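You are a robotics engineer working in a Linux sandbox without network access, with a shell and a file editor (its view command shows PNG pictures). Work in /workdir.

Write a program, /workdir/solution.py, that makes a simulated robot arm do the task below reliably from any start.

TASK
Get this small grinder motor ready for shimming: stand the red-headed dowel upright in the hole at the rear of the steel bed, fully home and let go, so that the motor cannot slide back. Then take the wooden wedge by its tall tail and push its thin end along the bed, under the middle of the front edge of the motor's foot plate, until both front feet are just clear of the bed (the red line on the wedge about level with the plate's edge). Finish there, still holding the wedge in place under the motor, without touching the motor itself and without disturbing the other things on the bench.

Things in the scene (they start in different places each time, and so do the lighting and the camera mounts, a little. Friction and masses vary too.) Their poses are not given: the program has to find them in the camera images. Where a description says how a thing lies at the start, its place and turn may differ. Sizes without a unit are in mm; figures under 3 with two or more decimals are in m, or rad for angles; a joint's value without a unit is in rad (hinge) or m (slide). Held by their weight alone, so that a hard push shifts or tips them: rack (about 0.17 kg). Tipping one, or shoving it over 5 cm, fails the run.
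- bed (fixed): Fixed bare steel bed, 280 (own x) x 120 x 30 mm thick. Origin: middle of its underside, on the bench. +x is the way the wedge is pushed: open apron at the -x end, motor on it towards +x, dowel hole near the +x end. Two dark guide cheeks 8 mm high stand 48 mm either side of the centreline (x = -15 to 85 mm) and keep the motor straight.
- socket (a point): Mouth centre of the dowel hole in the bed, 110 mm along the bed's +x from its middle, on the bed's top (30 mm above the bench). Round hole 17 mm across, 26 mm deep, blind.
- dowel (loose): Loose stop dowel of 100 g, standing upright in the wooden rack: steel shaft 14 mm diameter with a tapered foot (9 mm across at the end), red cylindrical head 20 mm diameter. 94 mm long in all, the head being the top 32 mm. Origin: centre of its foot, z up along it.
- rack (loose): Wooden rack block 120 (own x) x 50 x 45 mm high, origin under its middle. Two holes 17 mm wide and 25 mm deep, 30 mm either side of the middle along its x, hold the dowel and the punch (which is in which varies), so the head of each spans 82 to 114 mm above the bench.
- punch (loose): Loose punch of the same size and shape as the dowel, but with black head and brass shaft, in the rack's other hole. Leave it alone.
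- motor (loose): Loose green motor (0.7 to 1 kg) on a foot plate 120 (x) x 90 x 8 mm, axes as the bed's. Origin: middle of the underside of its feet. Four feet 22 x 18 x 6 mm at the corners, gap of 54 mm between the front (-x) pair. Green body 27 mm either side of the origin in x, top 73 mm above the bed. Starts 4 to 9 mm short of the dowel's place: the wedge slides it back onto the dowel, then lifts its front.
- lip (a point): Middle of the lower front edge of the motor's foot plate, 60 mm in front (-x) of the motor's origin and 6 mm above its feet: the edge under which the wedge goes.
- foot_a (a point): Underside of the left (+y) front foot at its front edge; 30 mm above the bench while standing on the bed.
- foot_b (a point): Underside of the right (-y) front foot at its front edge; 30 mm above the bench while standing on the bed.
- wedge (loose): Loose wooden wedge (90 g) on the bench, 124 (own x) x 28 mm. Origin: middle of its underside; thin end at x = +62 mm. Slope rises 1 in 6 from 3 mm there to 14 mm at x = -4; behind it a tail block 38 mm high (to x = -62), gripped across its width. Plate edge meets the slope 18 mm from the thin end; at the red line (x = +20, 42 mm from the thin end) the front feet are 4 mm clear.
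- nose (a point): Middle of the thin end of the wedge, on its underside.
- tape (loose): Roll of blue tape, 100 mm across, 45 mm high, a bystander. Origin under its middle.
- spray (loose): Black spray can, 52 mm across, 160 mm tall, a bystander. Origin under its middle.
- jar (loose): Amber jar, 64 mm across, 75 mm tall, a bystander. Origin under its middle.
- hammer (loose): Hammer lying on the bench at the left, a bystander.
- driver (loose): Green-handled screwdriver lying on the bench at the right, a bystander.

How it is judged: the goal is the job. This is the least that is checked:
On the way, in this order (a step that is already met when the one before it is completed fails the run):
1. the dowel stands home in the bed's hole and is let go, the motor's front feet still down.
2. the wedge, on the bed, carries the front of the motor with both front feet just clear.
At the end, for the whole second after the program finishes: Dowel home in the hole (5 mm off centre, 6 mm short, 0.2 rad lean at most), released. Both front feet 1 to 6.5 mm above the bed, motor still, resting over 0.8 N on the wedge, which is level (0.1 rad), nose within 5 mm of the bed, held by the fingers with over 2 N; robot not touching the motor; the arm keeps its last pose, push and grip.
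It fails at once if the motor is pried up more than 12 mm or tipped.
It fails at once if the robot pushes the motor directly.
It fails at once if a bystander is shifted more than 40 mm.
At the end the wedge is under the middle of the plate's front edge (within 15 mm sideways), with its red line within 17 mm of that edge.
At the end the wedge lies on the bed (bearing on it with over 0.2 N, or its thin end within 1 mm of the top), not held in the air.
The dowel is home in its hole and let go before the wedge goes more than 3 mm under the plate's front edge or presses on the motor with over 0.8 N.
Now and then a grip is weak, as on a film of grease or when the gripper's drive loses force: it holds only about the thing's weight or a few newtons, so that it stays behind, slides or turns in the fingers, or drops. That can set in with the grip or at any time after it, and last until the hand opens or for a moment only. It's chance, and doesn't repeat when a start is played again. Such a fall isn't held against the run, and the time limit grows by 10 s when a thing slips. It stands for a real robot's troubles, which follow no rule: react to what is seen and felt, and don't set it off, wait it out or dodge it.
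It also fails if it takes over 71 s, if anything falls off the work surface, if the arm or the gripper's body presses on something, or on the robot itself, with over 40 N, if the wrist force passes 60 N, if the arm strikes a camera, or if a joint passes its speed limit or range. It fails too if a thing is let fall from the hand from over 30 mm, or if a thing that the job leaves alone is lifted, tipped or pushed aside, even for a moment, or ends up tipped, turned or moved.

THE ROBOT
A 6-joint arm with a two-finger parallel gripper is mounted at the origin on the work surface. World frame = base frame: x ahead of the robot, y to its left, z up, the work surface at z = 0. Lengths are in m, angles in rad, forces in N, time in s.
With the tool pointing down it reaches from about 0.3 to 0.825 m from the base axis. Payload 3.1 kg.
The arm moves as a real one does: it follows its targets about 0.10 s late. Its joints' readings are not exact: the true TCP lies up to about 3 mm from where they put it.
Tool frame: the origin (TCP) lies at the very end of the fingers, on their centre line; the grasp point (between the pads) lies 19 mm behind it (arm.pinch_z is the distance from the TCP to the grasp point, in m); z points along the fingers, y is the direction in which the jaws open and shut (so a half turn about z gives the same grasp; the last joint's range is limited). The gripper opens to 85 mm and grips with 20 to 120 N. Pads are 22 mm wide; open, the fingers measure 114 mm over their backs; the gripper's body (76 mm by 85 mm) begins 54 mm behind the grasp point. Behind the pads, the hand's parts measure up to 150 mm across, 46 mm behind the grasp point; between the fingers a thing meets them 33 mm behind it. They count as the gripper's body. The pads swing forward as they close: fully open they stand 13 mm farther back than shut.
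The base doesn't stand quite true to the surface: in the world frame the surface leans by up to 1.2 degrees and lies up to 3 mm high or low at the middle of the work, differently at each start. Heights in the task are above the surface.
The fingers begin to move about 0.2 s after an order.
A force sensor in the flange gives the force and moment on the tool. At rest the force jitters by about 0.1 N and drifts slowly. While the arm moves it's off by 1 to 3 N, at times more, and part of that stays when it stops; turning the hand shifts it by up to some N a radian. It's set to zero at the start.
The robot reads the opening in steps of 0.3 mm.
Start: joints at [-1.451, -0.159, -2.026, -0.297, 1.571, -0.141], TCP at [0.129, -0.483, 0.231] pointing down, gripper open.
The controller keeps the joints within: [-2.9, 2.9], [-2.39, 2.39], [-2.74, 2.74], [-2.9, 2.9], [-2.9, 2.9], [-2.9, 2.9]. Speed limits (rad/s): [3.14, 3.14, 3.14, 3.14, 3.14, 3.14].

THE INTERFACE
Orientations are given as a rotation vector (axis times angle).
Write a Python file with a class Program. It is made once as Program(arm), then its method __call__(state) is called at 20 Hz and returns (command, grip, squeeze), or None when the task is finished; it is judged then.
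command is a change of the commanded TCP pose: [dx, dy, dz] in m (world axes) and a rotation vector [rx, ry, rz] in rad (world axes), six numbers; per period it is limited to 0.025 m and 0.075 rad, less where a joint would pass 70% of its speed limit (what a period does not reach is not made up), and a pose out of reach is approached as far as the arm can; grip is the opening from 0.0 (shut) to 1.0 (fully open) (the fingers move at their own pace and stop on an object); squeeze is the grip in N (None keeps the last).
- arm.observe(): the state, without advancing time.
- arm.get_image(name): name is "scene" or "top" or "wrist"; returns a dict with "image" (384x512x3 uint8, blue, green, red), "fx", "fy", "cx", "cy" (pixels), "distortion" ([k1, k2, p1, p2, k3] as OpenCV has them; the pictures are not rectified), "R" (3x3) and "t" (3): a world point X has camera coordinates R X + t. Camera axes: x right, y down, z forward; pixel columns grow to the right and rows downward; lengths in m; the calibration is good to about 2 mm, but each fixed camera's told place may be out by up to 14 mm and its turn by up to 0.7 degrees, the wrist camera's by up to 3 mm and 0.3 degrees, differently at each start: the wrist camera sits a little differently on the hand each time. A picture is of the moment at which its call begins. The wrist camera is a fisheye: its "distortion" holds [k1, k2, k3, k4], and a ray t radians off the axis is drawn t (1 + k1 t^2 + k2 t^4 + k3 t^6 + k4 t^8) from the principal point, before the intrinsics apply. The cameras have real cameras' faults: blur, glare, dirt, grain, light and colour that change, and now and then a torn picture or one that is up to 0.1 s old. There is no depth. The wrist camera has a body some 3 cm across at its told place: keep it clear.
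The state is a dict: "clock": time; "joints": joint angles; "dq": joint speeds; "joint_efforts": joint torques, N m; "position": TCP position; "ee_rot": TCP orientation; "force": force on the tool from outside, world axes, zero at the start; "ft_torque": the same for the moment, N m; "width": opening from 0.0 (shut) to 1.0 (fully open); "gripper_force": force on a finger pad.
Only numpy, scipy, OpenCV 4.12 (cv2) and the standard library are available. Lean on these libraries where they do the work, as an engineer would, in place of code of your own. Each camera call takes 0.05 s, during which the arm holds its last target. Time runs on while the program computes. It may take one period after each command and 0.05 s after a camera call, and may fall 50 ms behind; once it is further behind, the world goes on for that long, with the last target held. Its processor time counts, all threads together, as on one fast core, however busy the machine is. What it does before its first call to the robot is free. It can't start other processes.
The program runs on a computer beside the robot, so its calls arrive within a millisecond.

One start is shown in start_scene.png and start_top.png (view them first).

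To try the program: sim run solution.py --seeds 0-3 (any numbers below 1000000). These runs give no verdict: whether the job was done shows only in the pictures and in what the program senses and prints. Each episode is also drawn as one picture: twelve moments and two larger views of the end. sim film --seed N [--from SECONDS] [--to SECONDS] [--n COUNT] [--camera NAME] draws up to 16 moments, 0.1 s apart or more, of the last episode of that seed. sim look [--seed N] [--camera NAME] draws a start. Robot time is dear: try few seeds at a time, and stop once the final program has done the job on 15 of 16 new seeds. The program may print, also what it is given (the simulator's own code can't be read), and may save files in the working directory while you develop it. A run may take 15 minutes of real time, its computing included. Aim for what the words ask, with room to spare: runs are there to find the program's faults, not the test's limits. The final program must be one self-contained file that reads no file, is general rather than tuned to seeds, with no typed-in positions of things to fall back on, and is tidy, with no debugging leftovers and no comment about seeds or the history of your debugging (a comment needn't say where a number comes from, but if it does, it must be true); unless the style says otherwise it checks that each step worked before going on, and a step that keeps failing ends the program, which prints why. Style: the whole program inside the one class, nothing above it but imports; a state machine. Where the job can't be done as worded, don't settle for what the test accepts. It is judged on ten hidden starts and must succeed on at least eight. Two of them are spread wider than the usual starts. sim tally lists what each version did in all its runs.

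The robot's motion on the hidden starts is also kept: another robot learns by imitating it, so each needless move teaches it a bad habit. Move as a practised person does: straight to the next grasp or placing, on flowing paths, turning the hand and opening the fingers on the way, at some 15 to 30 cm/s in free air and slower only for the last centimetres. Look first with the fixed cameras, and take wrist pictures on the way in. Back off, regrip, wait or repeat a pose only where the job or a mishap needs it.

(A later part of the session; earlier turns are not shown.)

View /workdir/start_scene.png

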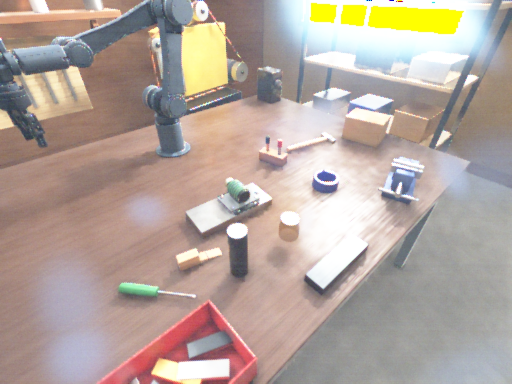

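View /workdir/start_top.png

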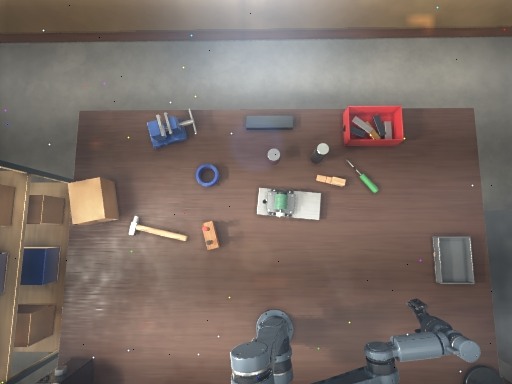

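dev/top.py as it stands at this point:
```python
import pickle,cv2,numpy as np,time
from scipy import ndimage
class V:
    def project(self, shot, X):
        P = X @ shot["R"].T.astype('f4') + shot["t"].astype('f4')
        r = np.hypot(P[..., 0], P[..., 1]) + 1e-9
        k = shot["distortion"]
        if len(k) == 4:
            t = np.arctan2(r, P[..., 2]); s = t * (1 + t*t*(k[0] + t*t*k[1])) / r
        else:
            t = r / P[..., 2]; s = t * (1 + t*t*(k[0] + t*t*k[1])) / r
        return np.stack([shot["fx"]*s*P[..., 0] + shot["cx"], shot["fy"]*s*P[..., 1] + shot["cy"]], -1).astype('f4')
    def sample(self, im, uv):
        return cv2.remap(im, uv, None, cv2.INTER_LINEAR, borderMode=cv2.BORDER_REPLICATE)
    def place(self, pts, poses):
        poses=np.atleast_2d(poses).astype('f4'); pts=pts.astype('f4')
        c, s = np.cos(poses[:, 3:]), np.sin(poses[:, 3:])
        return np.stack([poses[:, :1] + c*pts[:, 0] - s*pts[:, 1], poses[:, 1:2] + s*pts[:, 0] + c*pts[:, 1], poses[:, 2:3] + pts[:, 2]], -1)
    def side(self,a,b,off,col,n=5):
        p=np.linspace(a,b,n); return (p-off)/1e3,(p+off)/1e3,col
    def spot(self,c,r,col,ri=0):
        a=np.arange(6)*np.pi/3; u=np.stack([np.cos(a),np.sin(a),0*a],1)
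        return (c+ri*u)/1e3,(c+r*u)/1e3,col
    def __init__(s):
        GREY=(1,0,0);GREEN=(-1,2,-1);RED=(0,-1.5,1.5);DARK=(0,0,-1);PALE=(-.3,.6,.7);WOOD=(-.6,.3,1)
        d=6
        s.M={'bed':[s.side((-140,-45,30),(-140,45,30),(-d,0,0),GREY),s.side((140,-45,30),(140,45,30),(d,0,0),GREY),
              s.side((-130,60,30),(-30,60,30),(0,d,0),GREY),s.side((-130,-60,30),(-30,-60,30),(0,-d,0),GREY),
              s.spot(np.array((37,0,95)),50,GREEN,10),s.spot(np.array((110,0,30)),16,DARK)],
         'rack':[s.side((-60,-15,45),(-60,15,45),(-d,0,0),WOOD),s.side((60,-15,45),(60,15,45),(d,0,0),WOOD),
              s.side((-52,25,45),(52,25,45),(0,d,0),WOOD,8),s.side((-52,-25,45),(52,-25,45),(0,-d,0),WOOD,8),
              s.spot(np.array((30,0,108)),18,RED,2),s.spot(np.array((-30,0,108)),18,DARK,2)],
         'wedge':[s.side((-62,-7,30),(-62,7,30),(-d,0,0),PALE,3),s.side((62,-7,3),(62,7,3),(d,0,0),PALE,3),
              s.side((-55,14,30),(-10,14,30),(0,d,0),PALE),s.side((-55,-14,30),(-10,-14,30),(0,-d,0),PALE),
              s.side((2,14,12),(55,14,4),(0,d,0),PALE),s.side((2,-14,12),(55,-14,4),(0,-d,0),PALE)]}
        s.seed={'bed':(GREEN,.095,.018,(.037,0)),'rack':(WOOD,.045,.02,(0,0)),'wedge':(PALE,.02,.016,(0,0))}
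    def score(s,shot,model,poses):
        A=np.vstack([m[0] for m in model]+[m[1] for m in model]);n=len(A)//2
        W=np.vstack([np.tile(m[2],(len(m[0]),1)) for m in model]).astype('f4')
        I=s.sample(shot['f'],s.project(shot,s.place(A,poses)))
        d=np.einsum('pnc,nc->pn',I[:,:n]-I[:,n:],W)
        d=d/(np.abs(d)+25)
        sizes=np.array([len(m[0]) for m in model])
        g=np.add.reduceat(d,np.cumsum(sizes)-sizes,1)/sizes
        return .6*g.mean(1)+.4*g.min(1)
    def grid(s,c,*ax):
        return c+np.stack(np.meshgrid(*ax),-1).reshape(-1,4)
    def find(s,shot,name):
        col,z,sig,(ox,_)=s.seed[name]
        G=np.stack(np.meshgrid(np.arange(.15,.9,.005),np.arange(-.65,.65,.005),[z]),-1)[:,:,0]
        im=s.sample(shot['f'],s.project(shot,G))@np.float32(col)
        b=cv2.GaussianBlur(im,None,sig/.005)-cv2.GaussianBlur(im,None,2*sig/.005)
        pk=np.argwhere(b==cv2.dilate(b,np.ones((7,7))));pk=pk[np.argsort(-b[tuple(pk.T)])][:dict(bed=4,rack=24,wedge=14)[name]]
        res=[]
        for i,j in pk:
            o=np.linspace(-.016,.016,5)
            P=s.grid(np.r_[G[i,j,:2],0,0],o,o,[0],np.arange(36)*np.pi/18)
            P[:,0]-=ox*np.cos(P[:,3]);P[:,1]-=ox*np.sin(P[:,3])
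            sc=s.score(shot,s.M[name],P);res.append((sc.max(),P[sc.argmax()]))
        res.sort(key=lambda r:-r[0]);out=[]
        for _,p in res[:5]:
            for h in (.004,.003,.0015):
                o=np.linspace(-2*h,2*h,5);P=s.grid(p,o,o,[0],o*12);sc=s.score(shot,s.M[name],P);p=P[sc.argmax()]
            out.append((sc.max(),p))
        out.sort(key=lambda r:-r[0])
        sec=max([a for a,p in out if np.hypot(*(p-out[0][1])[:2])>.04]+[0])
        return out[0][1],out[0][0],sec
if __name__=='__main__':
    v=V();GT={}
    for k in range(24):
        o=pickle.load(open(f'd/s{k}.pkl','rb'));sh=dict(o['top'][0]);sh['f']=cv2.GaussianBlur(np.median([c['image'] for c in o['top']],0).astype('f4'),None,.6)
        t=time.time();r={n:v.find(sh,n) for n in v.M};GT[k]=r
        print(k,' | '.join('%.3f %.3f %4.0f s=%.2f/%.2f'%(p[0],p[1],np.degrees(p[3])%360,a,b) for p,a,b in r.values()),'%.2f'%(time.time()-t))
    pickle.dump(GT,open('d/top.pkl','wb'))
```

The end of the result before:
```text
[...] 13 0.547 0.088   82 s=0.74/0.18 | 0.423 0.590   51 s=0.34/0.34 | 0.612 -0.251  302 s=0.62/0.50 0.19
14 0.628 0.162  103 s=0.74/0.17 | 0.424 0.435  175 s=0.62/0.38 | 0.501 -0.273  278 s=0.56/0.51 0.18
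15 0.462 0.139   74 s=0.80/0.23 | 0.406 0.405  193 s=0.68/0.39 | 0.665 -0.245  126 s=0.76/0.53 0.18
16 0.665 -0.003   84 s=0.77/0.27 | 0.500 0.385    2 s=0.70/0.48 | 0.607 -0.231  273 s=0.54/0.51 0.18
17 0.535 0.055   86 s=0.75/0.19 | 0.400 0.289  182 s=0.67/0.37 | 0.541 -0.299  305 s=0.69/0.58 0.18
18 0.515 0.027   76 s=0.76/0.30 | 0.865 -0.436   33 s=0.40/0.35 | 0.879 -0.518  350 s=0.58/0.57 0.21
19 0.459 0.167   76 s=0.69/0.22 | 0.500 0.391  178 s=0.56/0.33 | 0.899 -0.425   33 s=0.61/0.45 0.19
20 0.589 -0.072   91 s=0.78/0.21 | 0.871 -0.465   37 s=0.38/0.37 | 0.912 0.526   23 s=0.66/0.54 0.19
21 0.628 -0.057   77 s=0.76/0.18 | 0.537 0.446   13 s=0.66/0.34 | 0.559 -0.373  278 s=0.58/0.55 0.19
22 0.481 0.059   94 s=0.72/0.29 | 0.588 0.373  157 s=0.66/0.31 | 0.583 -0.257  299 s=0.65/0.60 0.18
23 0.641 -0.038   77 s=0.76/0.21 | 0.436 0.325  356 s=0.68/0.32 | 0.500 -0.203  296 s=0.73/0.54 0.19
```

```bash
cd /workdir; python3 - <<'E'
s=open('dev/top.py').read()
a=s.index("    def find(");b=s.index("        res.sort(")
s=s[:a]+'''    def find(s,shot,name):
        col,z,L,Wd={'bed':((1,0,0),.03,.28,.12),'rack':((-.6,.3,1),.045,.12,.05),'wedge':((-.3,.6,.7),.02,.13,.028)}[name]
        G=np.stack(np.meshgrid(np.arange(.1,.9,.005),np.arange(-.7,.7,.005),[z]),-1)[:,:,0]
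        im=s.sample(shot['f'],s.project(shot,G))@np.float32(col)
        n=int(L/.01*1.1+4);X,Y=np.meshgrid(np.arange(-n,n+1)*.005,np.arange(-n,n+1)*.005)
        yaws=np.arange(18)*np.pi/18;R=[]
        for a in yaws:
            d=np.maximum(abs(X*np.cos(a)+Y*np.sin(a))-L/2,abs(Y*np.cos(a)-X*np.sin(a))-Wd/2)
            i=(d<0)&(d>-.015);o=(d>0)&(d<.015)
            R.append(cv2.filter2D(im,-1,i/i.sum()-o/o.sum()))
        R=np.array(R);b=R.max(0)*(abs(np.hypot(G[...,0],G[...,1])-.54)<.29)
        pk=np.argwhere(b==cv2.dilate(b,np.ones((7,7))));pk=pk[np.argsort(-b[tuple(pk.T)])][:30]
        res=[]
        for i,j in pk:
            o=np.linspace(-.008,.008,3)
            P=s.grid(np.r_[G[i,j,:2],0,yaws[R[:,i,j].argmax()]],o,o,[0],np.r_[o*15,o*15+np.pi])
            sc=s.score(shot,s.M[name],P);res.append((sc.max(),P[sc.argmax()]))
'''+s[b:]
s=s.replace("d=d/(np.abs(d)+25)","d=d/(np.abs(d)+10+.5*np.abs(d).mean(1,keepdims=True))")
s=s.replace("return .6*g.mean(1)+.4*g.min(1)","return .5*g.mean(1)+.5*g.min(1)")
s=s.replace("(-62,-7,30),(-62,7,30)","(-62,-7,38),(-62,7,38)")
open('dev/top.py','w').write(s)
E
OMP_NUM_THREADS=1 python3 dev/top.py
```

```text
0 0.675 -0.039   75 s=0.59/0.30 | 0.551 0.330  339 s=0.53/0.26 | 0.415 -0.206   84 s=0.63/0.47 0.22
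1 0.619 0.024  102 s=0.58/0.29 | 0.525 0.282  182 s=0.56/0.30 | 0.406 -0.393  120 s=0.63/0.43 0.22
2 0.606 0.020   77 s=0.57/0.22 | 0.551 0.322  342 s=0.54/0.36 | 0.452 -0.373   50 s=0.62/0.50 0.22
3 0.580 -0.043   93 s=0.59/0.23 | 0.605 0.302  183 s=0.52/0.26 | 0.535 -0.347  100 s=0.63/0.45 0.21
4 0.562 0.096   76 s=0.58/0.23 | 0.521 0.317  173 s=0.52/0.33 | 0.640 -0.286  103 s=0.63/0.44 0.23
5 0.662 0.038   82 s=0.60/0.25 | 0.411 0.329  356 s=0.53/0.23 | 0.487 -0.273   93 s=0.63/0.44 0.22
6 0.554 0.008   86 s=0.58/0.24 | 0.454 0.388   21 s=0.52/0.30 | 0.554 -0.449   95 s=0.63/0.47 0.23
7 0.579 0.077   79 s=0.59/0.28 | 0.565 0.400  163 s=0.51/0.27 | 0.445 -0.280   43 s=0.63/0.42 0.22
8 0.541 0.016  100 s=0.55/0.19 | 0.599 0.247  154 s=0.53/0.26 | 0.475 -0.320   66 s=0.62/0.44 0.22
9 0.666 -0.016   97 s=0.59/0.29 | 0.559 0.248  339 s=0.52/0.30 | 0.577 -0.241  110 s=0.61/0.49 0.22
10 0.613 -0.006   75 s=0.61/0.27 | 0.424 0.361  174 s=0.55/0.26 | 0.452 -0.388   92 s=0.63/0.44 0.22
11 0.473 -0.009   74 s=0.55/0.20 | 0.415 0.270  190 s=0.55/0.26 | 0.459 -0.263   73 s=0.60/0.36 0.21
12 0.539 0.162   80 s=0.60/0.27 | 0.480 0.479   24 s=0.52/0.31 | 0.557 -0.278   67 s=0.63/0.42 0.22
13 0.552 0.089   81 s=0.58/0.21 | 0.465 0.405   22 s=0.50/0.25 | 0.610 -0.250  124 s=0.61/0.47 0.22
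14 0.632 0.168  103 s=0.57/0.27 | 0.427 0.435  173 s=0.50/0.27 | 0.498 -0.260  106 s=0.62/0.43 0.21
15 0.460 0.145   73 s=0.59/0.23 | 0.405 0.405  192 s=0.54/0.27 | 0.660 -0.246  129 s=0.57/0.40 0.21
16 0.665 -0.007   87 s=0.59/0.27 | 0.495 0.385    2 s=0.53/0.29 | 0.602 -0.265   79 s=0.63/0.45 0.21
17 0.536 0.057   88 s=0.59/0.25 | 0.400 0.291  180 s=0.53/0.19 | 0.543 -0.295  130 s=0.63/0.46 0.22
18 0.517 0.026   80 s=0.57/0.25 | 0.445 0.391  110 s=0.25/0.23 | 0.463 -0.342   93 s=0.56/0.38 0.21
19 0.463 0.172   76 s=0.55/0.25 | 0.500 0.393  177 s=0.49/0.38 | 0.374 -0.270   83 s=0.61/0.45 0.21
20 0.587 -0.074   94 s=0.56/0.25 | 0.429 0.315  358 s=0.55/0.26 | 0.470 -0.340   89 s=0.63/0.46 0.21
21 0.628 -0.053   78 s=0.60/0.26 | 0.536 0.445   11 s=0.52/0.32 | 0.559 -0.355   88 s=0.63/0.44 0.22
22 0.483 0.063   96 s=0.56/0.26 | 0.585 0.374  156 s=0.53/0.24 | 0.583 -0.253  112 s=0.63/0.42 0.21
23 0.644 -0.044   77 s=0.59/0.29 | 0.438 0.325  353 s=0.53/0.22 | 0.496 -0.201  120 s=0.62/0.45 0.21
```

```bash
cd /workdir; cat > dev/col.py <<'E'
import numpy as np, pickle, cv2
from scipy.spatial.transform import Rotation as Ro
class Program:
    def __init__(s, arm):
        s.arm=arm; s.g=s.main(); s.moves=[]; s.grip=1.; s.log=[]; s.shots=[]; s.t=0; s.last=None
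    def rot(s,q): return Ro.from_euler('ZXY',[q[3],np.pi,q[4]])
    def move(s,goal,v=.28,ramp=.45,blend=False):
        goal=np.array(goal,float);d=goal-s.goal;s.goal=goal
        T=max(np.linalg.norm(d[:3])/v,abs(d[3])/1.2,ramp)
        s.moves.append((s.t,T,ramp,d)); return s.t+T+(0 if blend else ramp)
    def at(s,t):
        q=s.goal.copy()
        F=lambda u,r:0 if u<=0 else (u-r/2 if u>=r else u/2-r/2/np.pi*np.sin(np.pi*u/r))
        for t0,T,r,d in s.moves: q-=d*(1-(F(t-t0,r)-F(t-t0-T,r))/T)
        return q
    def until(s,t,tag=None,every=3):
        k=0
        while s.t<t:
            if tag and k%every==0: s.shot(tag)
            k+=1; yield
    def shot(s,tag):
        st=s.arm.observe();c=s.arm.get_image('wrist');c['tag']=tag;c['st']=st;s.shots.append(c)
    def __call__(s,st):
        s.st=st;s.log.append(dict(st,cmd=getattr(s,'p',None)))
        if s.last is None:
            s.p=st['position'].copy();s.R=Ro.from_rotvec(st['ee_rot']);m=s.R.as_matrix();s.goal=np.r_[s.p,np.arctan2(m[1,0],m[0,0]),0];s.last=0
        try: next(s.g)
        except StopIteration:
            pickle.dump((s.log,s.shots),open(f'd/c{s.seed}.pkl','wb'));return None
        now=s.arm.observe()['clock'];s.t+=np.clip(now-s.last,.05,.1);s.last=now
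        q=s.at(s.t);d=q[:3]-s.p;r=(s.rot(q)*s.R.inv()).as_rotvec()
        d*=min(1,.0249/(np.linalg.norm(d)+1e-9));r*=min(1,.074/(np.linalg.norm(r)+1e-9))
        s.p=s.p+d;s.R=Ro.from_rotvec(r)*s.R
        return np.r_[d,r],s.grip,40
    def main(s):
        t=s.arm.get_image('top')['t']
        s.seed=[k for k in range(24) if np.allclose(pickle.load(open(f'd/s{k}.pkl','rb'))['top'][0]['t'],t)][0]
        G=pickle.load(open('d/top.pkl','rb'))[s.seed];b,r,w=[G[n][0] for n in('bed','rack','wedge')]
        if s.seed==18:r=np.array([.505,.38,0,3.4])
        ax=lambda p,x:p[:2]+x*np.array([np.cos(p[3]),np.sin(p[3])])
        yaw=(r[3]+np.pi/2)%np.pi-np.pi/2;d=ax(r,.03);s.grip=.6
        yield from s.until(s.move([.38,-.05,.23,-.5,0],blend=True))
        yield from s.until(s.move([*d,.19,yaw,0],blend=True),'rack')
        yield from s.until(s.move([*d,.14,yaw,0],v=.1)+.2,'rack')
        h=ax(b,.11)
        yield from s.until(s.move([*h,.2,b[3],0],blend=True),'bed')
        yield from s.until(s.move([*h,.125,b[3],0],v=.1)+.2,'bed')
        yield from s.until(s.move([*ax(b,-.12),.2,b[3],0],blend=True))
        yw=min(w[3]%(2*np.pi),2.0)
        yield from s.until(s.move([*ax(w,-.035),.17,yw,0],blend=True),'wedge')
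        yield from s.until(s.move([*ax(w,-.035),.07,yw,0],v=.1)+.2,'wedge')
        yield from s.until(s.move([*ax(w,-.035),.11,yw,0],blend=True))
        yield from s.until(s.move([*ax(b,-.15),.10,b[3],0],blend=True),'apron')
        yield from s.until(s.move([*ax(b,-.11),.06,b[3],0],v=.1)+.2,'apron')
E
for s in 0 18 21 9; do sim run dev/col.py --seeds $s; done
cat > dev/sh.py <<'E'
import pickle,cv2,numpy as np,sys
rows=[]
for s in [0,18,21,9]:
    log,sh=pickle.load(open(f'd/c{s}.pkl','rb'))
    ims=[]
    for tag,i in eval(sys.argv[1]):
        c=[c for c in sh if c['tag']==tag][i];im=c['image'].copy();cv2.putText(im,'%s z=%.3f'%(tag,c['st']['position'][2]),(5,20),0,.6,(255,255,0),1);ims.append(im)
    rows.append(np.hstack(ims))
cv2.imwrite(sys.argv[2],np.vstack(rows))
E
python3 dev/sh.py "[('rack',-8),('rack',-1),('bed',-8),('bed',-1)]" pics/a.png;python3 dev/sh.py "[('wedge',-9),('wedge',-1),('apron',-6),('apron',-1)]" pics/b.png
```

View /workdir/pics/a.png

View /workdir/pics/b.png

```text
seed 0: ran (14.95 s)
  peaks (forces smoothed over 0.04 s; joint_speed as a share of its limit): {'wrist_N': 6.47, 'joint_speed': 0.54}
seed 0 drawn, picture: /workdir/pics/film_25_0.png
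1 run
seed 18: ran (14.75 s)
  peaks (forces smoothed over 0.04 s; joint_speed as a share of its limit): {'wrist_N': 7.92, 'joint_speed': 0.6}
seed 18 drawn, picture: /workdir/pics/film_26_18.png
1 run
seed 21: ran (15.25 s)
  peaks (forces smoothed over 0.04 s; joint_speed as a share of its limit): {'wrist_N': 6.7, 'joint_speed': 0.46}
seed 21 drawn, picture: /workdir/pics/film_27_21.png
1 run
seed 9: ran (14.5 s)
  peaks (forces smoothed over 0.04 s; joint_speed as a share of its limit): {'wrist_N': 6.54, 'joint_speed': 0.49}
seed 9 drawn, picture: /workdir/pics/film_28_9.png
1 run
```

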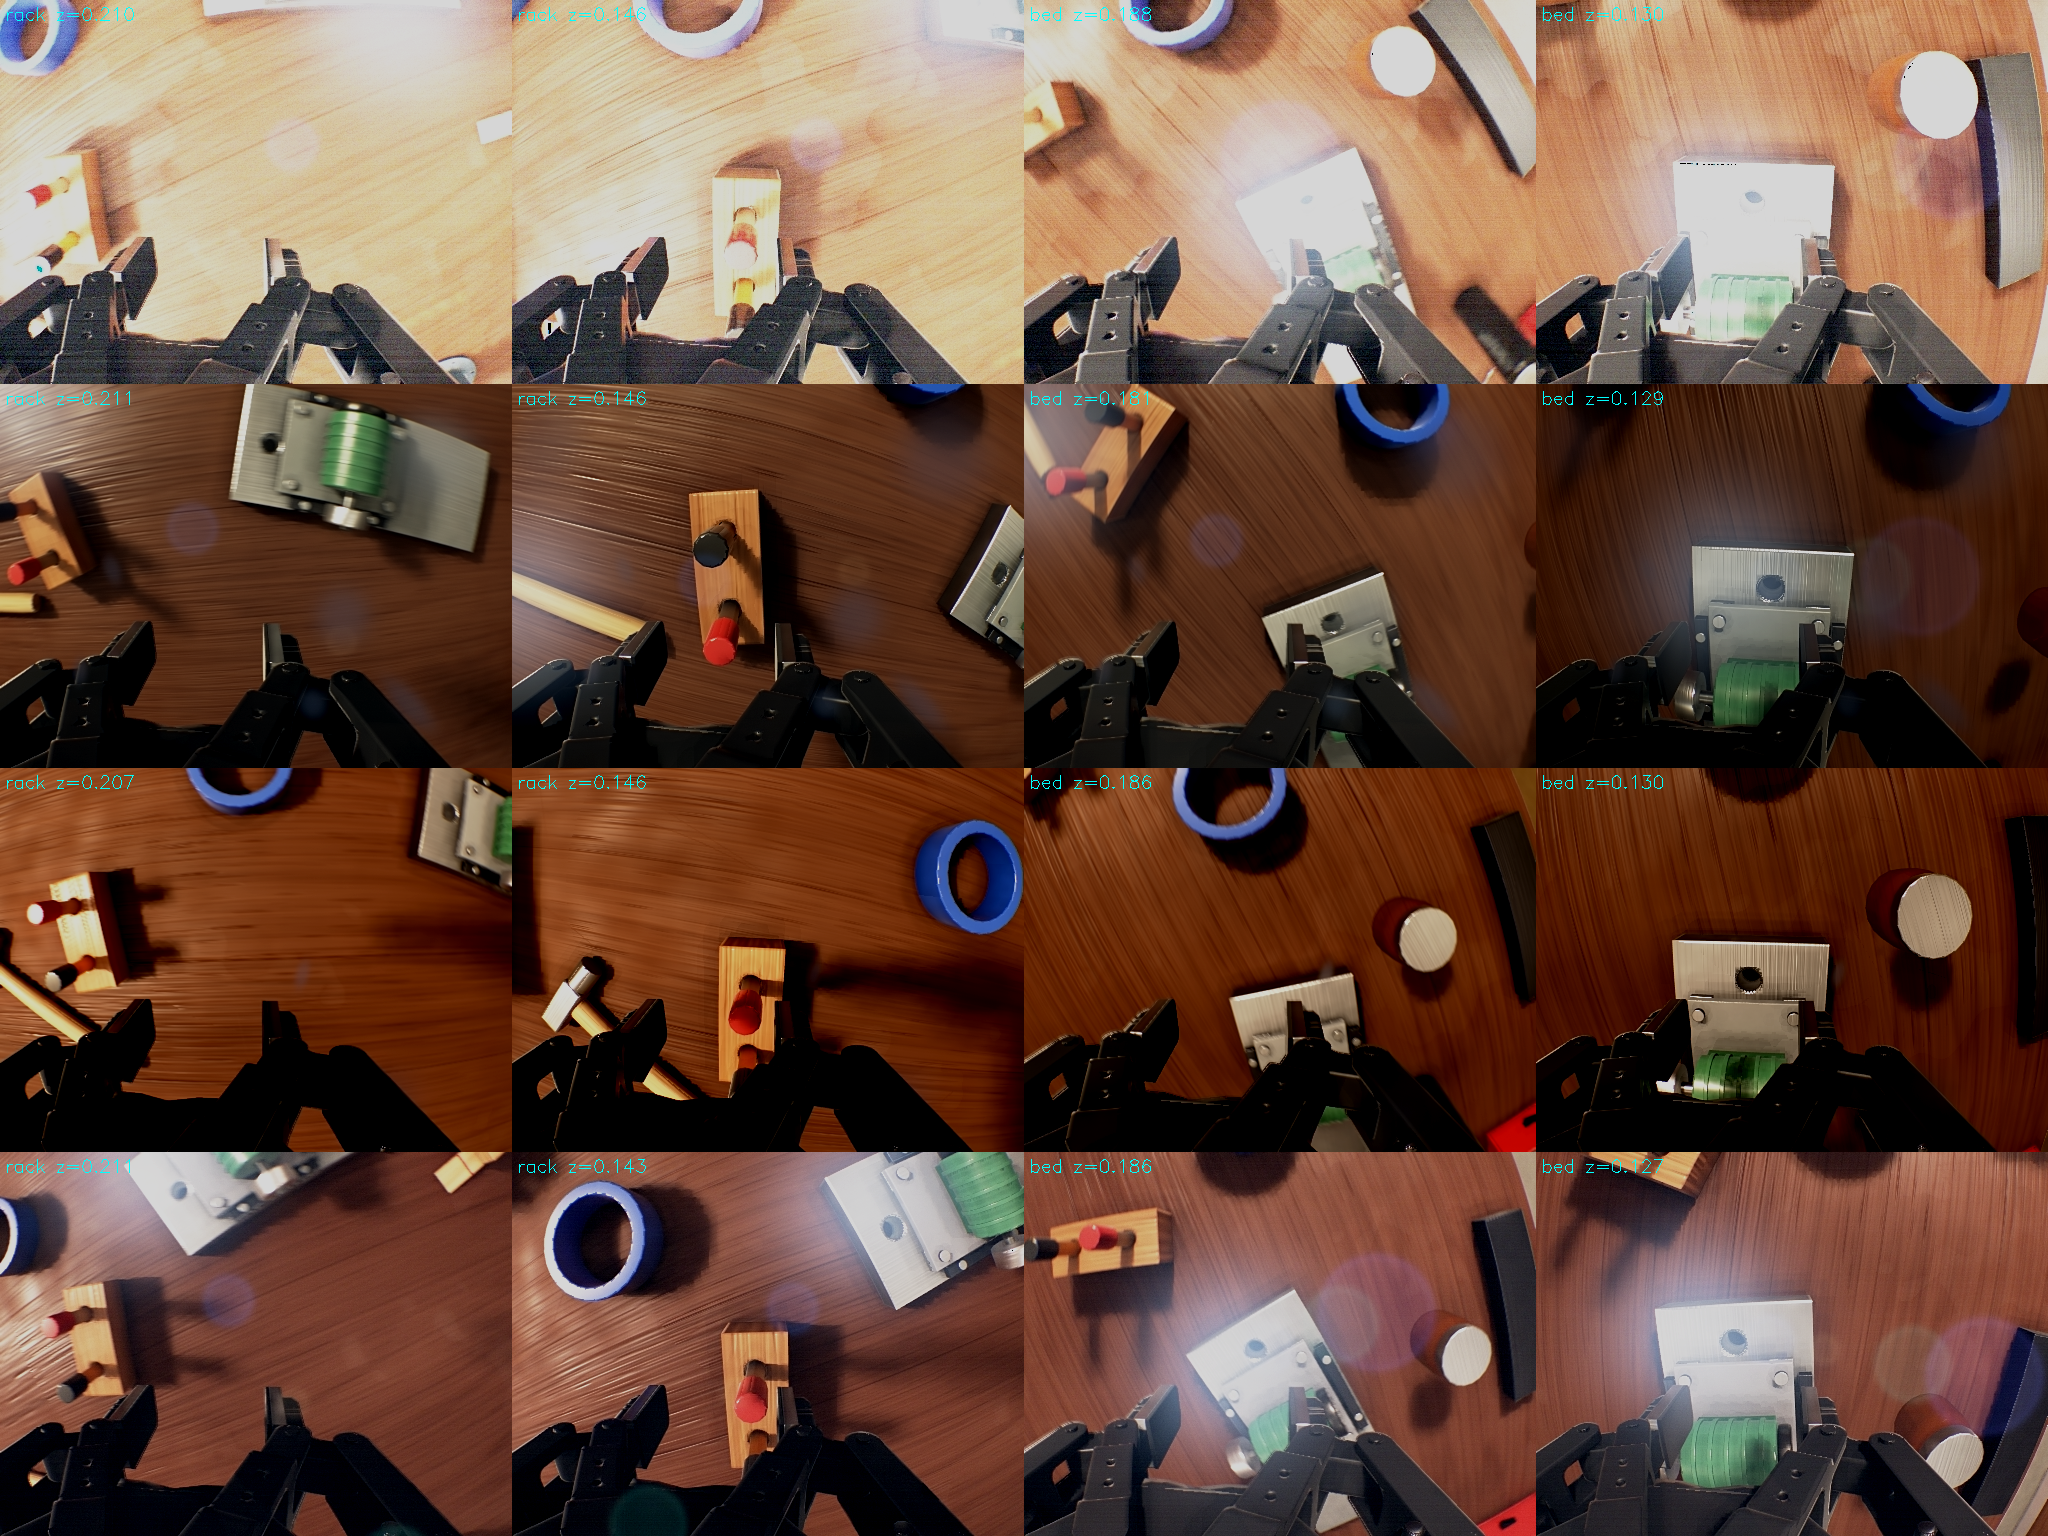

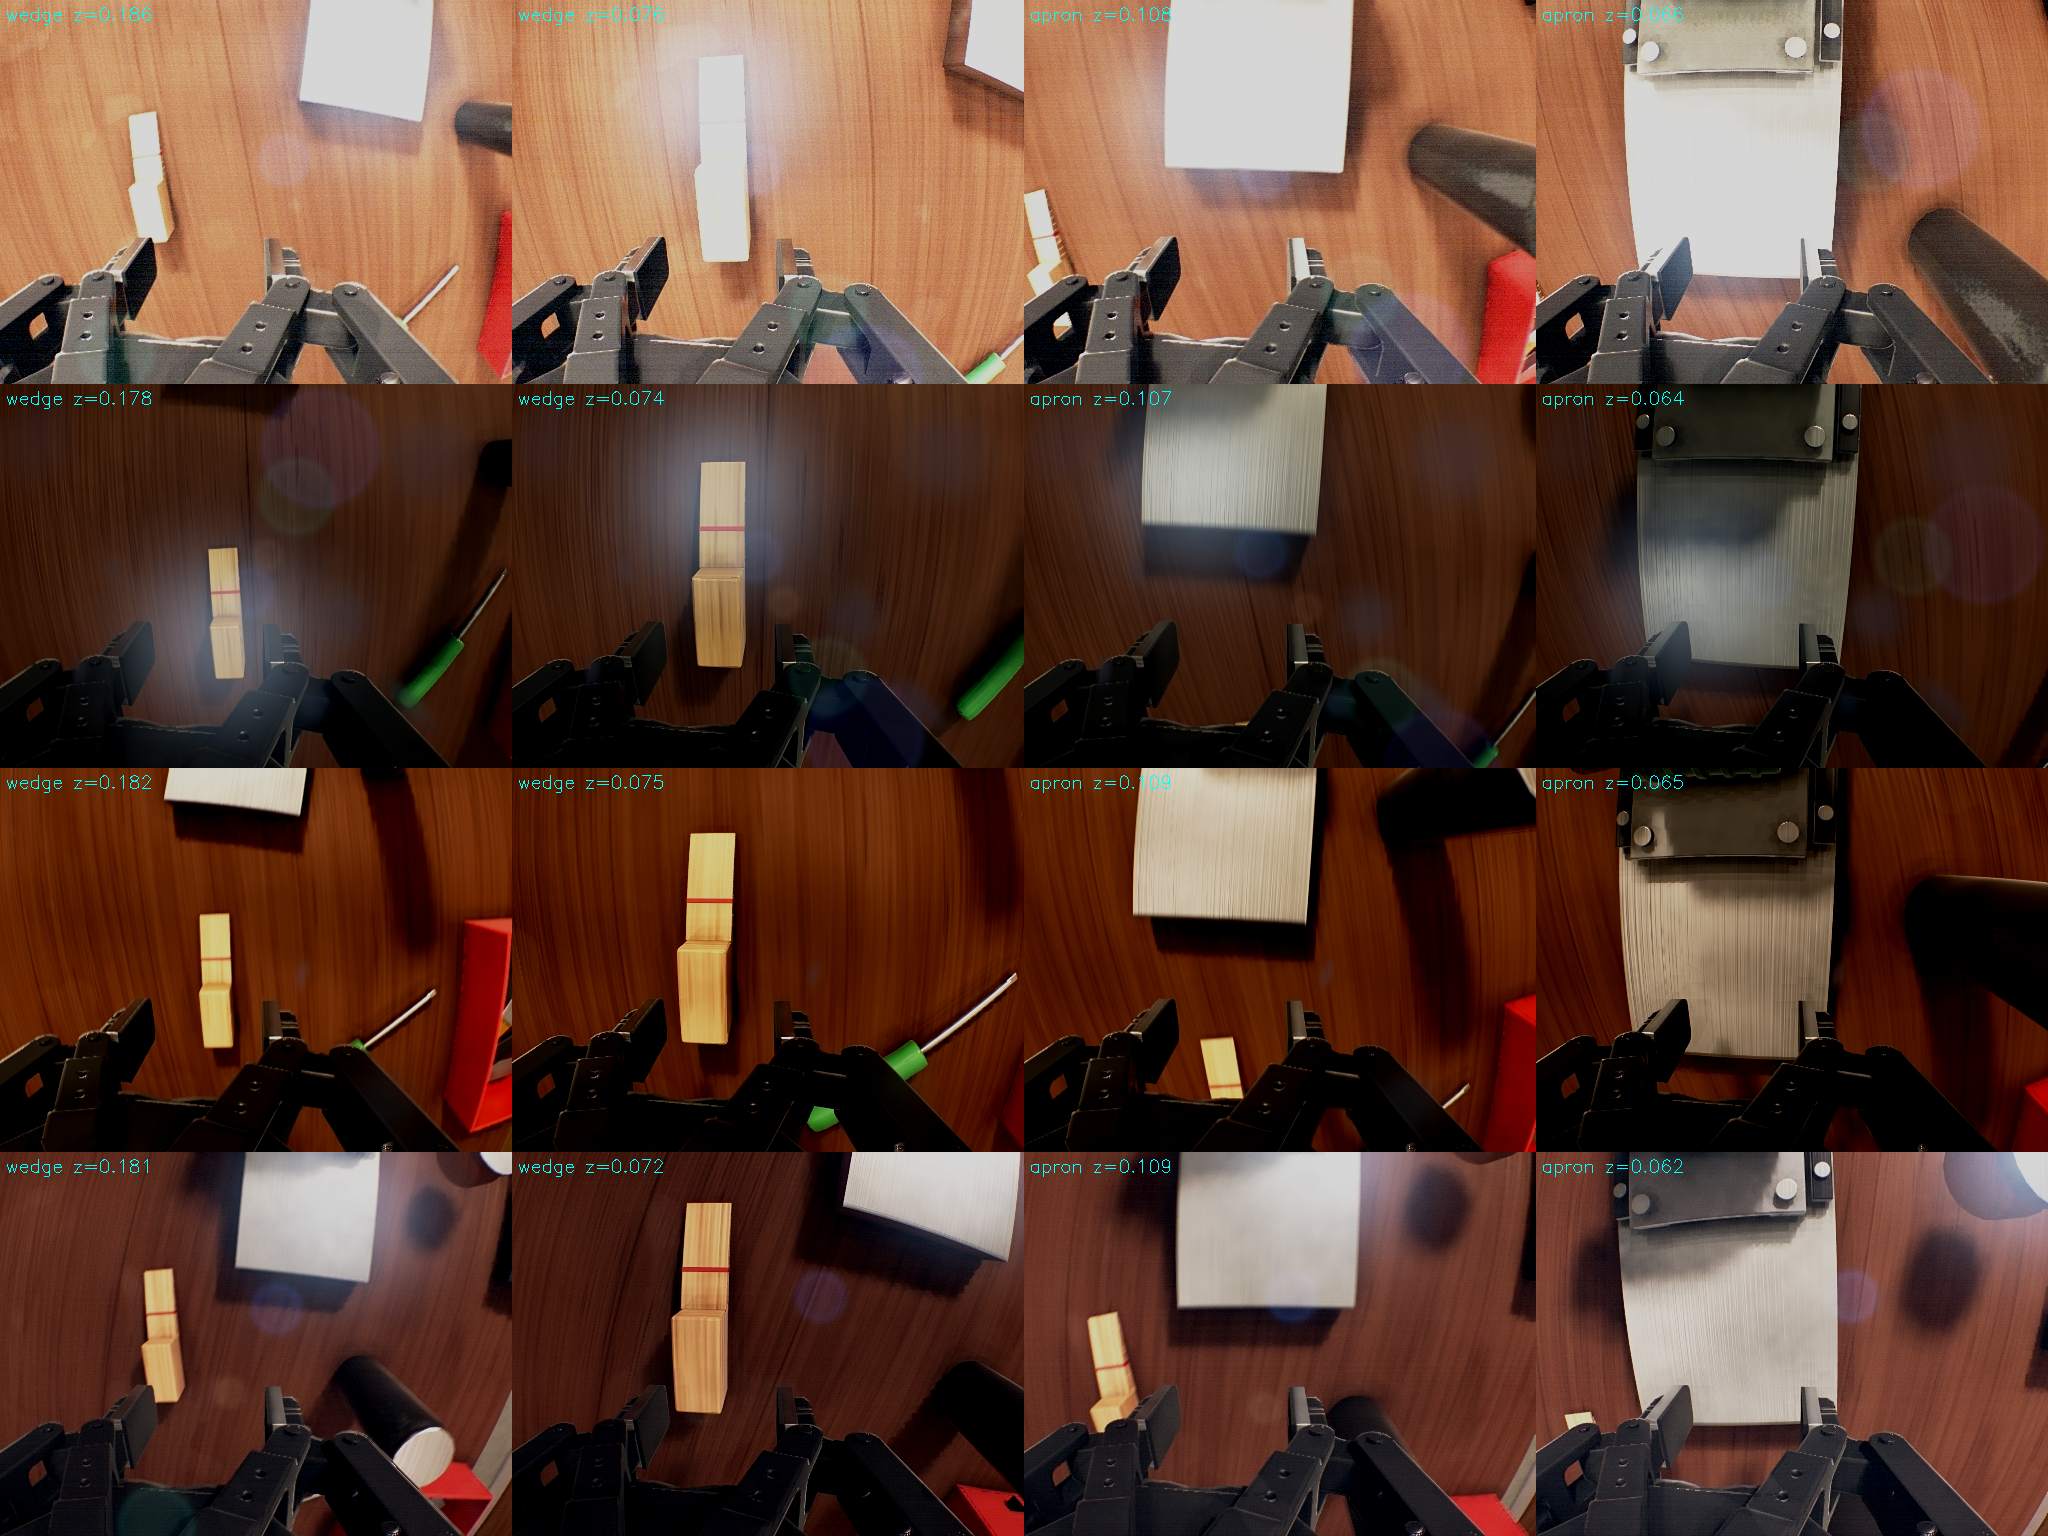

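```bash
cd /workdir; python3 - <<'E'
import pickle,numpy as np
np.set_printoptions(precision=4,suppress=True,linewidth=200)
log,sh=pickle.load(open('d/c0.pkl','rb'))
for l in log[1::4]: print('%.2f'%l['clock'],l['position'],((l['position']-l['cmd'])*1e3).round(1),l['force'].round(1),l['ft_torque'].round(2),l['joints'].round(2),round(l['width'],3),l['gripper_force'])
E
```

View /workdir/pics/film_27_21.png

```text
0.10 [ 0.1295 -0.4788  0.2261] [-0.1 -0.1  0.1] [-0.   0.  -0.8] [ 0.02 -0.01 -0.  ] [-1.45 -0.16 -2.03 -0.29  1.57 -0.14] 0.998 0.0
0.30 [ 0.1296 -0.4774  0.2299] [ -7.6 -11.7   3.8] [-0.6 -1.1 -0.2] [-0.05  0.02 -0.  ] [-1.45 -0.18 -2.05 -0.31  1.57 -0.14] 0.934 0.0
0.50 [ 0.1456 -0.4501  0.2324] [-15.7 -25.6   5.9] [-1.2 -0.8 -0.1] [-0.03  0.06 -0.01] [-1.4  -0.26 -2.11 -0.3   1.56 -0.15] 0.613 0.0
0.70 [ 0.1738 -0.4033  0.2334] [-15.8 -27.2   6.4] [-2.2 -0.3 -0.3] [ 0.01  0.05 -0.01] [-1.32 -0.37 -2.19 -0.27  1.56 -0.16] 0.599 0.0
0.90 [ 0.2024 -0.3552  0.2341] [-15.4 -27.5   6.6] [-2.4 -0.5 -0.4] [ 0.03  0.07 -0.  ] [-1.22 -0.49 -2.26 -0.22  1.56 -0.15] 0.599 0.0
1.10 [ 0.2311 -0.3071  0.2346] [-14.9 -27.7   6.7] [-2.6 -0.2 -0.7] [0.02 0.1  0.01] [-1.1  -0.58 -2.31 -0.17  1.56 -0.13] 0.599 0.0
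1.30 [ 0.2599 -0.2589  0.2351] [-14.4 -27.9   6.8] [-4.1 -0.5 -0.5] [0.01 0.12 0.01] [-0.97 -0.66 -2.34 -0.13  1.56 -0.09] 0.599 0.0
1.50 [ 0.2886 -0.2107  0.2356] [-13.9 -28.    6.9] [-3.8  0.3 -0.5] [0.01 0.15 0.01] [-0.82 -0.7  -2.35 -0.1   1.56 -0.03] 0.599 0.0
1.70 [ 0.3166 -0.1621  0.2358] [-14.1 -27.8   6.6] [-4.6 -0.8 -0.2] [-0.    0.18  0.02] [-0.67 -0.7  -2.35 -0.1   1.56  0.04] 0.599 0.0
1.95 [ 0.348  -0.0998  0.2314] [-16.5 -23.3   1.7] [ 1.2 13.6 -1. ] [ 1.19 -0.28  0.03] [-0.47 -0.67 -2.34 -0.12  1.57  0.11] 0.599 0.0
2.20 [ 0.3794 -0.0502  0.2309] [-17.4 -31.4   4.3] [-6.  -5.8  0.3] [-0.32  0.16  0.02] [-0.31 -0.58 -2.31 -0.17  1.56  0.21] 0.599 0.0
2.45 [0.4124 0.0112 0.2253] [-17.1 -30.9   5.3] [-5.7 -0.7 -0.7] [-0.03  0.19  0.02] [-0.14 -0.46 -2.26 -0.24  1.56  0.34] 0.599 0.0
2.75 [0.4492 0.0849 0.2173] [-18.5 -28.1   4.9] [-8.8 -2.2 -1.4] [-0.09  0.41  0.03] [ 0.04 -0.29 -2.17 -0.32  1.56  0.48] 0.599 0.0
3.00 [0.4844 0.1406 0.2118] [-17.7 -36.5   6.4] [-5.8 -5.3  0.6] [-0.14  0.17  0.02] [ 0.15 -0.12 -2.06 -0.37  1.55  0.58] 0.599 0.0
3.25 [0.5196 0.2039 0.2051] [-15.5 -34.6   6.3] [-4.2 -4.7  0.3] [-0.24  0.09  0.03] [ 0.26  0.05 -1.91 -0.39  1.55  0.66] 0.599 0.0
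3.55 [0.5592 0.2755 0.1991] [-11.9 -29.9   8.8] [-4.3 -2.   0.5] [0.01 0.13 0.04] [ 0.35  0.24 -1.72 -0.39  1.55  0.73] 0.599 0.0
3.80 [0.573  0.3135 0.1847] [-5.6 -5.9 12.3] [-5.6 -2.1  0. ] [-0.05  0.2   0.03] [ 0.4   0.34 -1.63 -0.4   1.56  0.76] 0.599 0.0
4.10 [0.5775 0.3168 0.1604] [-1.  -2.6 15. ] [-6.7 -2.4 -1.3] [-0.07  0.28  0.04] [ 0.4   0.38 -1.64 -0.46  1.56  0.76] 0.599 0.0
4.35 [0.5774 0.3171 0.1469] [-1.2 -2.3  6.9] [-6.3 -1.9  0. ] [-0.04  0.23  0.05] [ 0.4   0.4  -1.66 -0.5   1.56  0.76] 0.599 0.0
4.60 [0.5777 0.3161 0.1457] [-0.9 -3.3  5.7] [-6.1 -1.6 -0.2] [-0.05  0.24  0.03] [ 0.4   0.4  -1.66 -0.5   1.56  0.76] 0.599 0.0
4.90 [0.5809 0.31   0.1455] [-5.6  6.5  1.7] [-6.4 -1.6 -0.4] [-0.04  0.26  0.03] [ 0.39  0.4  -1.66 -0.5   1.56  0.72] 0.599 0.0
5.15 [0.5968 0.2725 0.1469] [-10.8  12.   -7.1] [-9.1 -3.2 -1.4] [-0.08  0.29  0.05] [ 0.33  0.39 -1.66 -0.49  1.56  0.44] 0.599 0.0
5.40 [0.6201 0.2219 0.1563] [-9.8  6.7 -8.4] [-9.  -3.9 -1.6] [-0.15  0.3   0.07] [ 0.24  0.39 -1.64 -0.46  1.56  0.08] 0.599 0.0
5.70 [0.6465 0.1691 0.174 ] [-10.3   8.2  -3.7] [-8.7 -7.6  0.2] [-0.27  0.31  0.09] [ 0.15  0.39 -1.6  -0.42  1.57 -0.33] 0.599 0.0
5.95 [0.6683 0.1233 0.1852] [-10.9   7.8  -3.2] [-7.3 -8.7 -0.4] [-0.29  0.3   0.1 ] [ 0.08  0.41 -1.53 -0.38  1.57 -0.68] 0.599 0.0
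6.20 [0.6899 0.0844 0.1956] [-8.7  8.3  0.7] [ -7.  -10.3   0.4] [-0.33  0.23  0.12] [ 0.02  0.44 -1.46 -0.33  1.58 -1.04] 0.599 0.0
6.50 [0.7015 0.054  0.1859] [ -1.7 -12.9  13.4] [ -7.2 -12.1  -0.9] [-0.41  0.28  0.13] [-0.02  0.48 -1.43 -0.34  1.57 -1.31] 0.599 0.0
6.75 [0.7036 0.0597 0.1646] [ 0.4 -7.1 17.1] [ -5.5 -12.2   2.6] [-0.41  0.18  0.12] [-0.02  0.5  -1.46 -0.4   1.58 -1.32] 0.599 0.0
7.00 [0.7028 0.065  0.1396] [-0.4 -1.8 11.7] [ -5.9 -12.2  -0. ] [-0.44  0.2   0.13] [-0.01  0.53 -1.49 -0.46  1.59 -1.33] 0.599 0.0
7.30 [0.7024 0.0653 0.1304] [-0.8 -1.5  5.4] [ -5.7 -12.1  -0.3] [-0.41  0.21  0.13] [-0.01  0.54 -1.5  -0.48  1.59 -1.33] 0.599 0.0
7.55 [0.7026 0.0638 0.1305] [-0.6 -2.9  5.4] [ -5.8 -11.8  -0. ] [-0.41  0.21  0.13] [-0.01  0.54 -1.5  -0.48  1.58 -1.33] 0.599 0.0
7.75 [0.7008 0.059  0.1279] [ 1.3  6.2 -1.9] [ -5.9 -12.   -0.9] [-0.44  0.18  0.13] [-0.02  0.54 -1.51 -0.48  1.59 -1.33] 0.599 0.0
7.95 [0.6933 0.0261 0.1403] [ 5.4 17.2 -4.2] [ -6.2 -11.    0. ] [-0.37  0.21  0.12] [-0.07  0.5  -1.53 -0.47  1.58 -1.38] 0.599 0.0
8.15 [ 0.6804 -0.0251  0.1586] [ 6.2 17.4 -3.3] [ -6.6 -12.2  -0.4] [-0.4   0.2   0.12] [-0.15  0.44 -1.56 -0.44  1.58 -1.45] 0.599 0.0
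8.35 [ 0.6667 -0.0769  0.1762] [ 6.1 17.1 -3.1] [ -6.6 -12.7   0.2] [-0.4   0.21  0.12] [-0.22  0.39 -1.58 -0.41  1.58 -1.53] 0.599 0.0
8.60 [ 0.6479 -0.1377  0.1942] [ 8.9 11.5 -1.7] [ -4.8 -12.6  -0.6] [-0.41  0.14  0.12] [-0.32  0.35 -1.58 -0.36  1.58 -1.63] 0.599 0.0
8.90 [ 0.5978 -0.1807  0.1985] [22.6  0.1  7.4] [ -2.  -13.8   0.9] [-0.5  -0.06  0.12] [-0.41  0.24 -1.7  -0.37  1.58 -1.74] 0.599 0.0
9.15 [ 0.5344 -0.199   0.1905] [27.1  6.7  8.2] [-3.3 -9.8  0.1] [-0.22  0.07  0.13] [-0.49  0.1  -1.89 -0.42  1.59 -1.88] 0.599 0.0
9.45 [ 0.4591 -0.2273  0.1813] [26.2  5.7  9.8] [ -4.8 -12.8   0.5] [-0.44  0.18  0.13] [-0.6  -0.06 -2.08 -0.45  1.58 -2.05] 0.599 0.0
9.70 [ 0.415  -0.2426  0.1665] [ 3.2 -1.8 14.1] [-2.4 -8.3 -0.2] [-0.08 -0.03  0.13] [-0.68 -0.13 -2.2  -0.49  1.58 -2.15] 0.599 0.0
10.00 [ 0.4091 -0.2477  0.1409] [-2.6 -6.9 18.4] [ -5.9 -12.3  -0.4] [-0.4   0.25  0.13] [-0.7  -0.09 -2.25 -0.59  1.58 -2.17] 0.599 0.0
10.25 [ 0.4116 -0.2471  0.1167] [-0.1 -6.2 19.2] [ -5.1 -13.2   2.5] [-0.47  0.12  0.13] [-0.69 -0.03 -2.28 -0.68  1.58 -2.17] 0.599 0.0
10.50 [ 0.4114 -0.2455  0.0898] [-0.3 -4.7 14.3] [ -5.4 -13.   -0.4] [-0.44  0.22  0.13] [-0.69  0.03 -2.31 -0.77  1.58 -2.17] 0.599 0.0
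10.80 [ 0.4114 -0.2449  0.0762] [-0.3 -4.1  6.2] [ -5.3 -12.9   0.1] [-0.44  0.2   0.13] [-0.69  0.07 -2.32 -0.82  1.58 -2.17] 0.599 0.0
11.05 [ 0.4114 -0.2448  0.0756] [-0.2 -3.9  5.5] [ -5.1 -12.8   0.1] [-0.44  0.18  0.13] [-0.69  0.07 -2.32 -0.83  1.58 -2.17] 0.599 0.0
11.25 [ 0.4111 -0.2446  0.0755] [-0.5 -3.8  0.7] [ -4.7 -13.1  -0. ] [-0.45  0.15  0.13] [-0.69  0.07 -2.32 -0.82  1.58 -2.17] 0.599 0.0
11.45 [ 0.4086 -0.2431  0.0837] [-3.  -2.2 -6.3] [ -5.3 -12.9  -1.5] [-0.44  0.17  0.14] [-0.69  0.04 -2.32 -0.78  1.58 -2.17] 0.599 0.0
11.75 [ 0.417  -0.2451  0.1089] [-18.5 -10.2   1.1] [ -6.7 -13.   -0.9] [-0.4   0.3   0.14] [-0.68 -0.   -2.27 -0.7   1.58 -2.15] 0.599 0.0
12.00 [ 0.4687 -0.2328  0.115 ] [-31.2 -14.1   8.9] [ -5.9 -13.5  -0.8] [-0.45  0.23  0.13] [-0.6   0.1  -2.15 -0.68  1.58 -2.03] 0.599 0.0
12.25 [ 0.539  -0.2163  0.112 ] [-28.7 -14.6   8.9] [ -5.5 -11.8  -0.3] [-0.45  0.19  0.12] [-0.51  0.26 -1.97 -0.66  1.59 -1.88] 0.599 0.0
12.55 [ 0.6131 -0.199   0.1083] [-18.1 -15.   10.2] [ -4.8 -12.    0.6] [-0.44  0.11  0.13] [-0.43  0.42 -1.76 -0.61  1.58 -1.75] 0.599 0.0
12.85 [ 0.6377 -0.1764  0.0929] [ -3.8 -10.8  12.4] [ -7.4 -12.5  -0.7] [-0.43  0.29  0.14] [-0.38  0.49 -1.7  -0.62  1.59 -1.69] 0.599 0.0
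13.10 [ 0.6457 -0.1625  0.0792] [  0.  -12.2  14.7] [ -5.4 -12.3   0.7] [-0.45  0.19  0.13] [-0.36  0.52 -1.7  -0.66  1.59 -1.67] 0.599 0.0
13.35 [ 0.6469 -0.1497  0.0666] [ 0.1 -3.9  6.6] [ -6.1 -12.6   0.1] [-0.44  0.22  0.13] [-0.34  0.54 -1.71 -0.69  1.59 -1.65] 0.599 0.0
13.65 [ 0.6466 -0.1491  0.0655] [-0.2 -3.3  5.5] [ -6.3 -12.   -0.2] [-0.43  0.22  0.14] [-0.34  0.55 -1.71 -0.69  1.59 -1.65] 0.599 0.0
```

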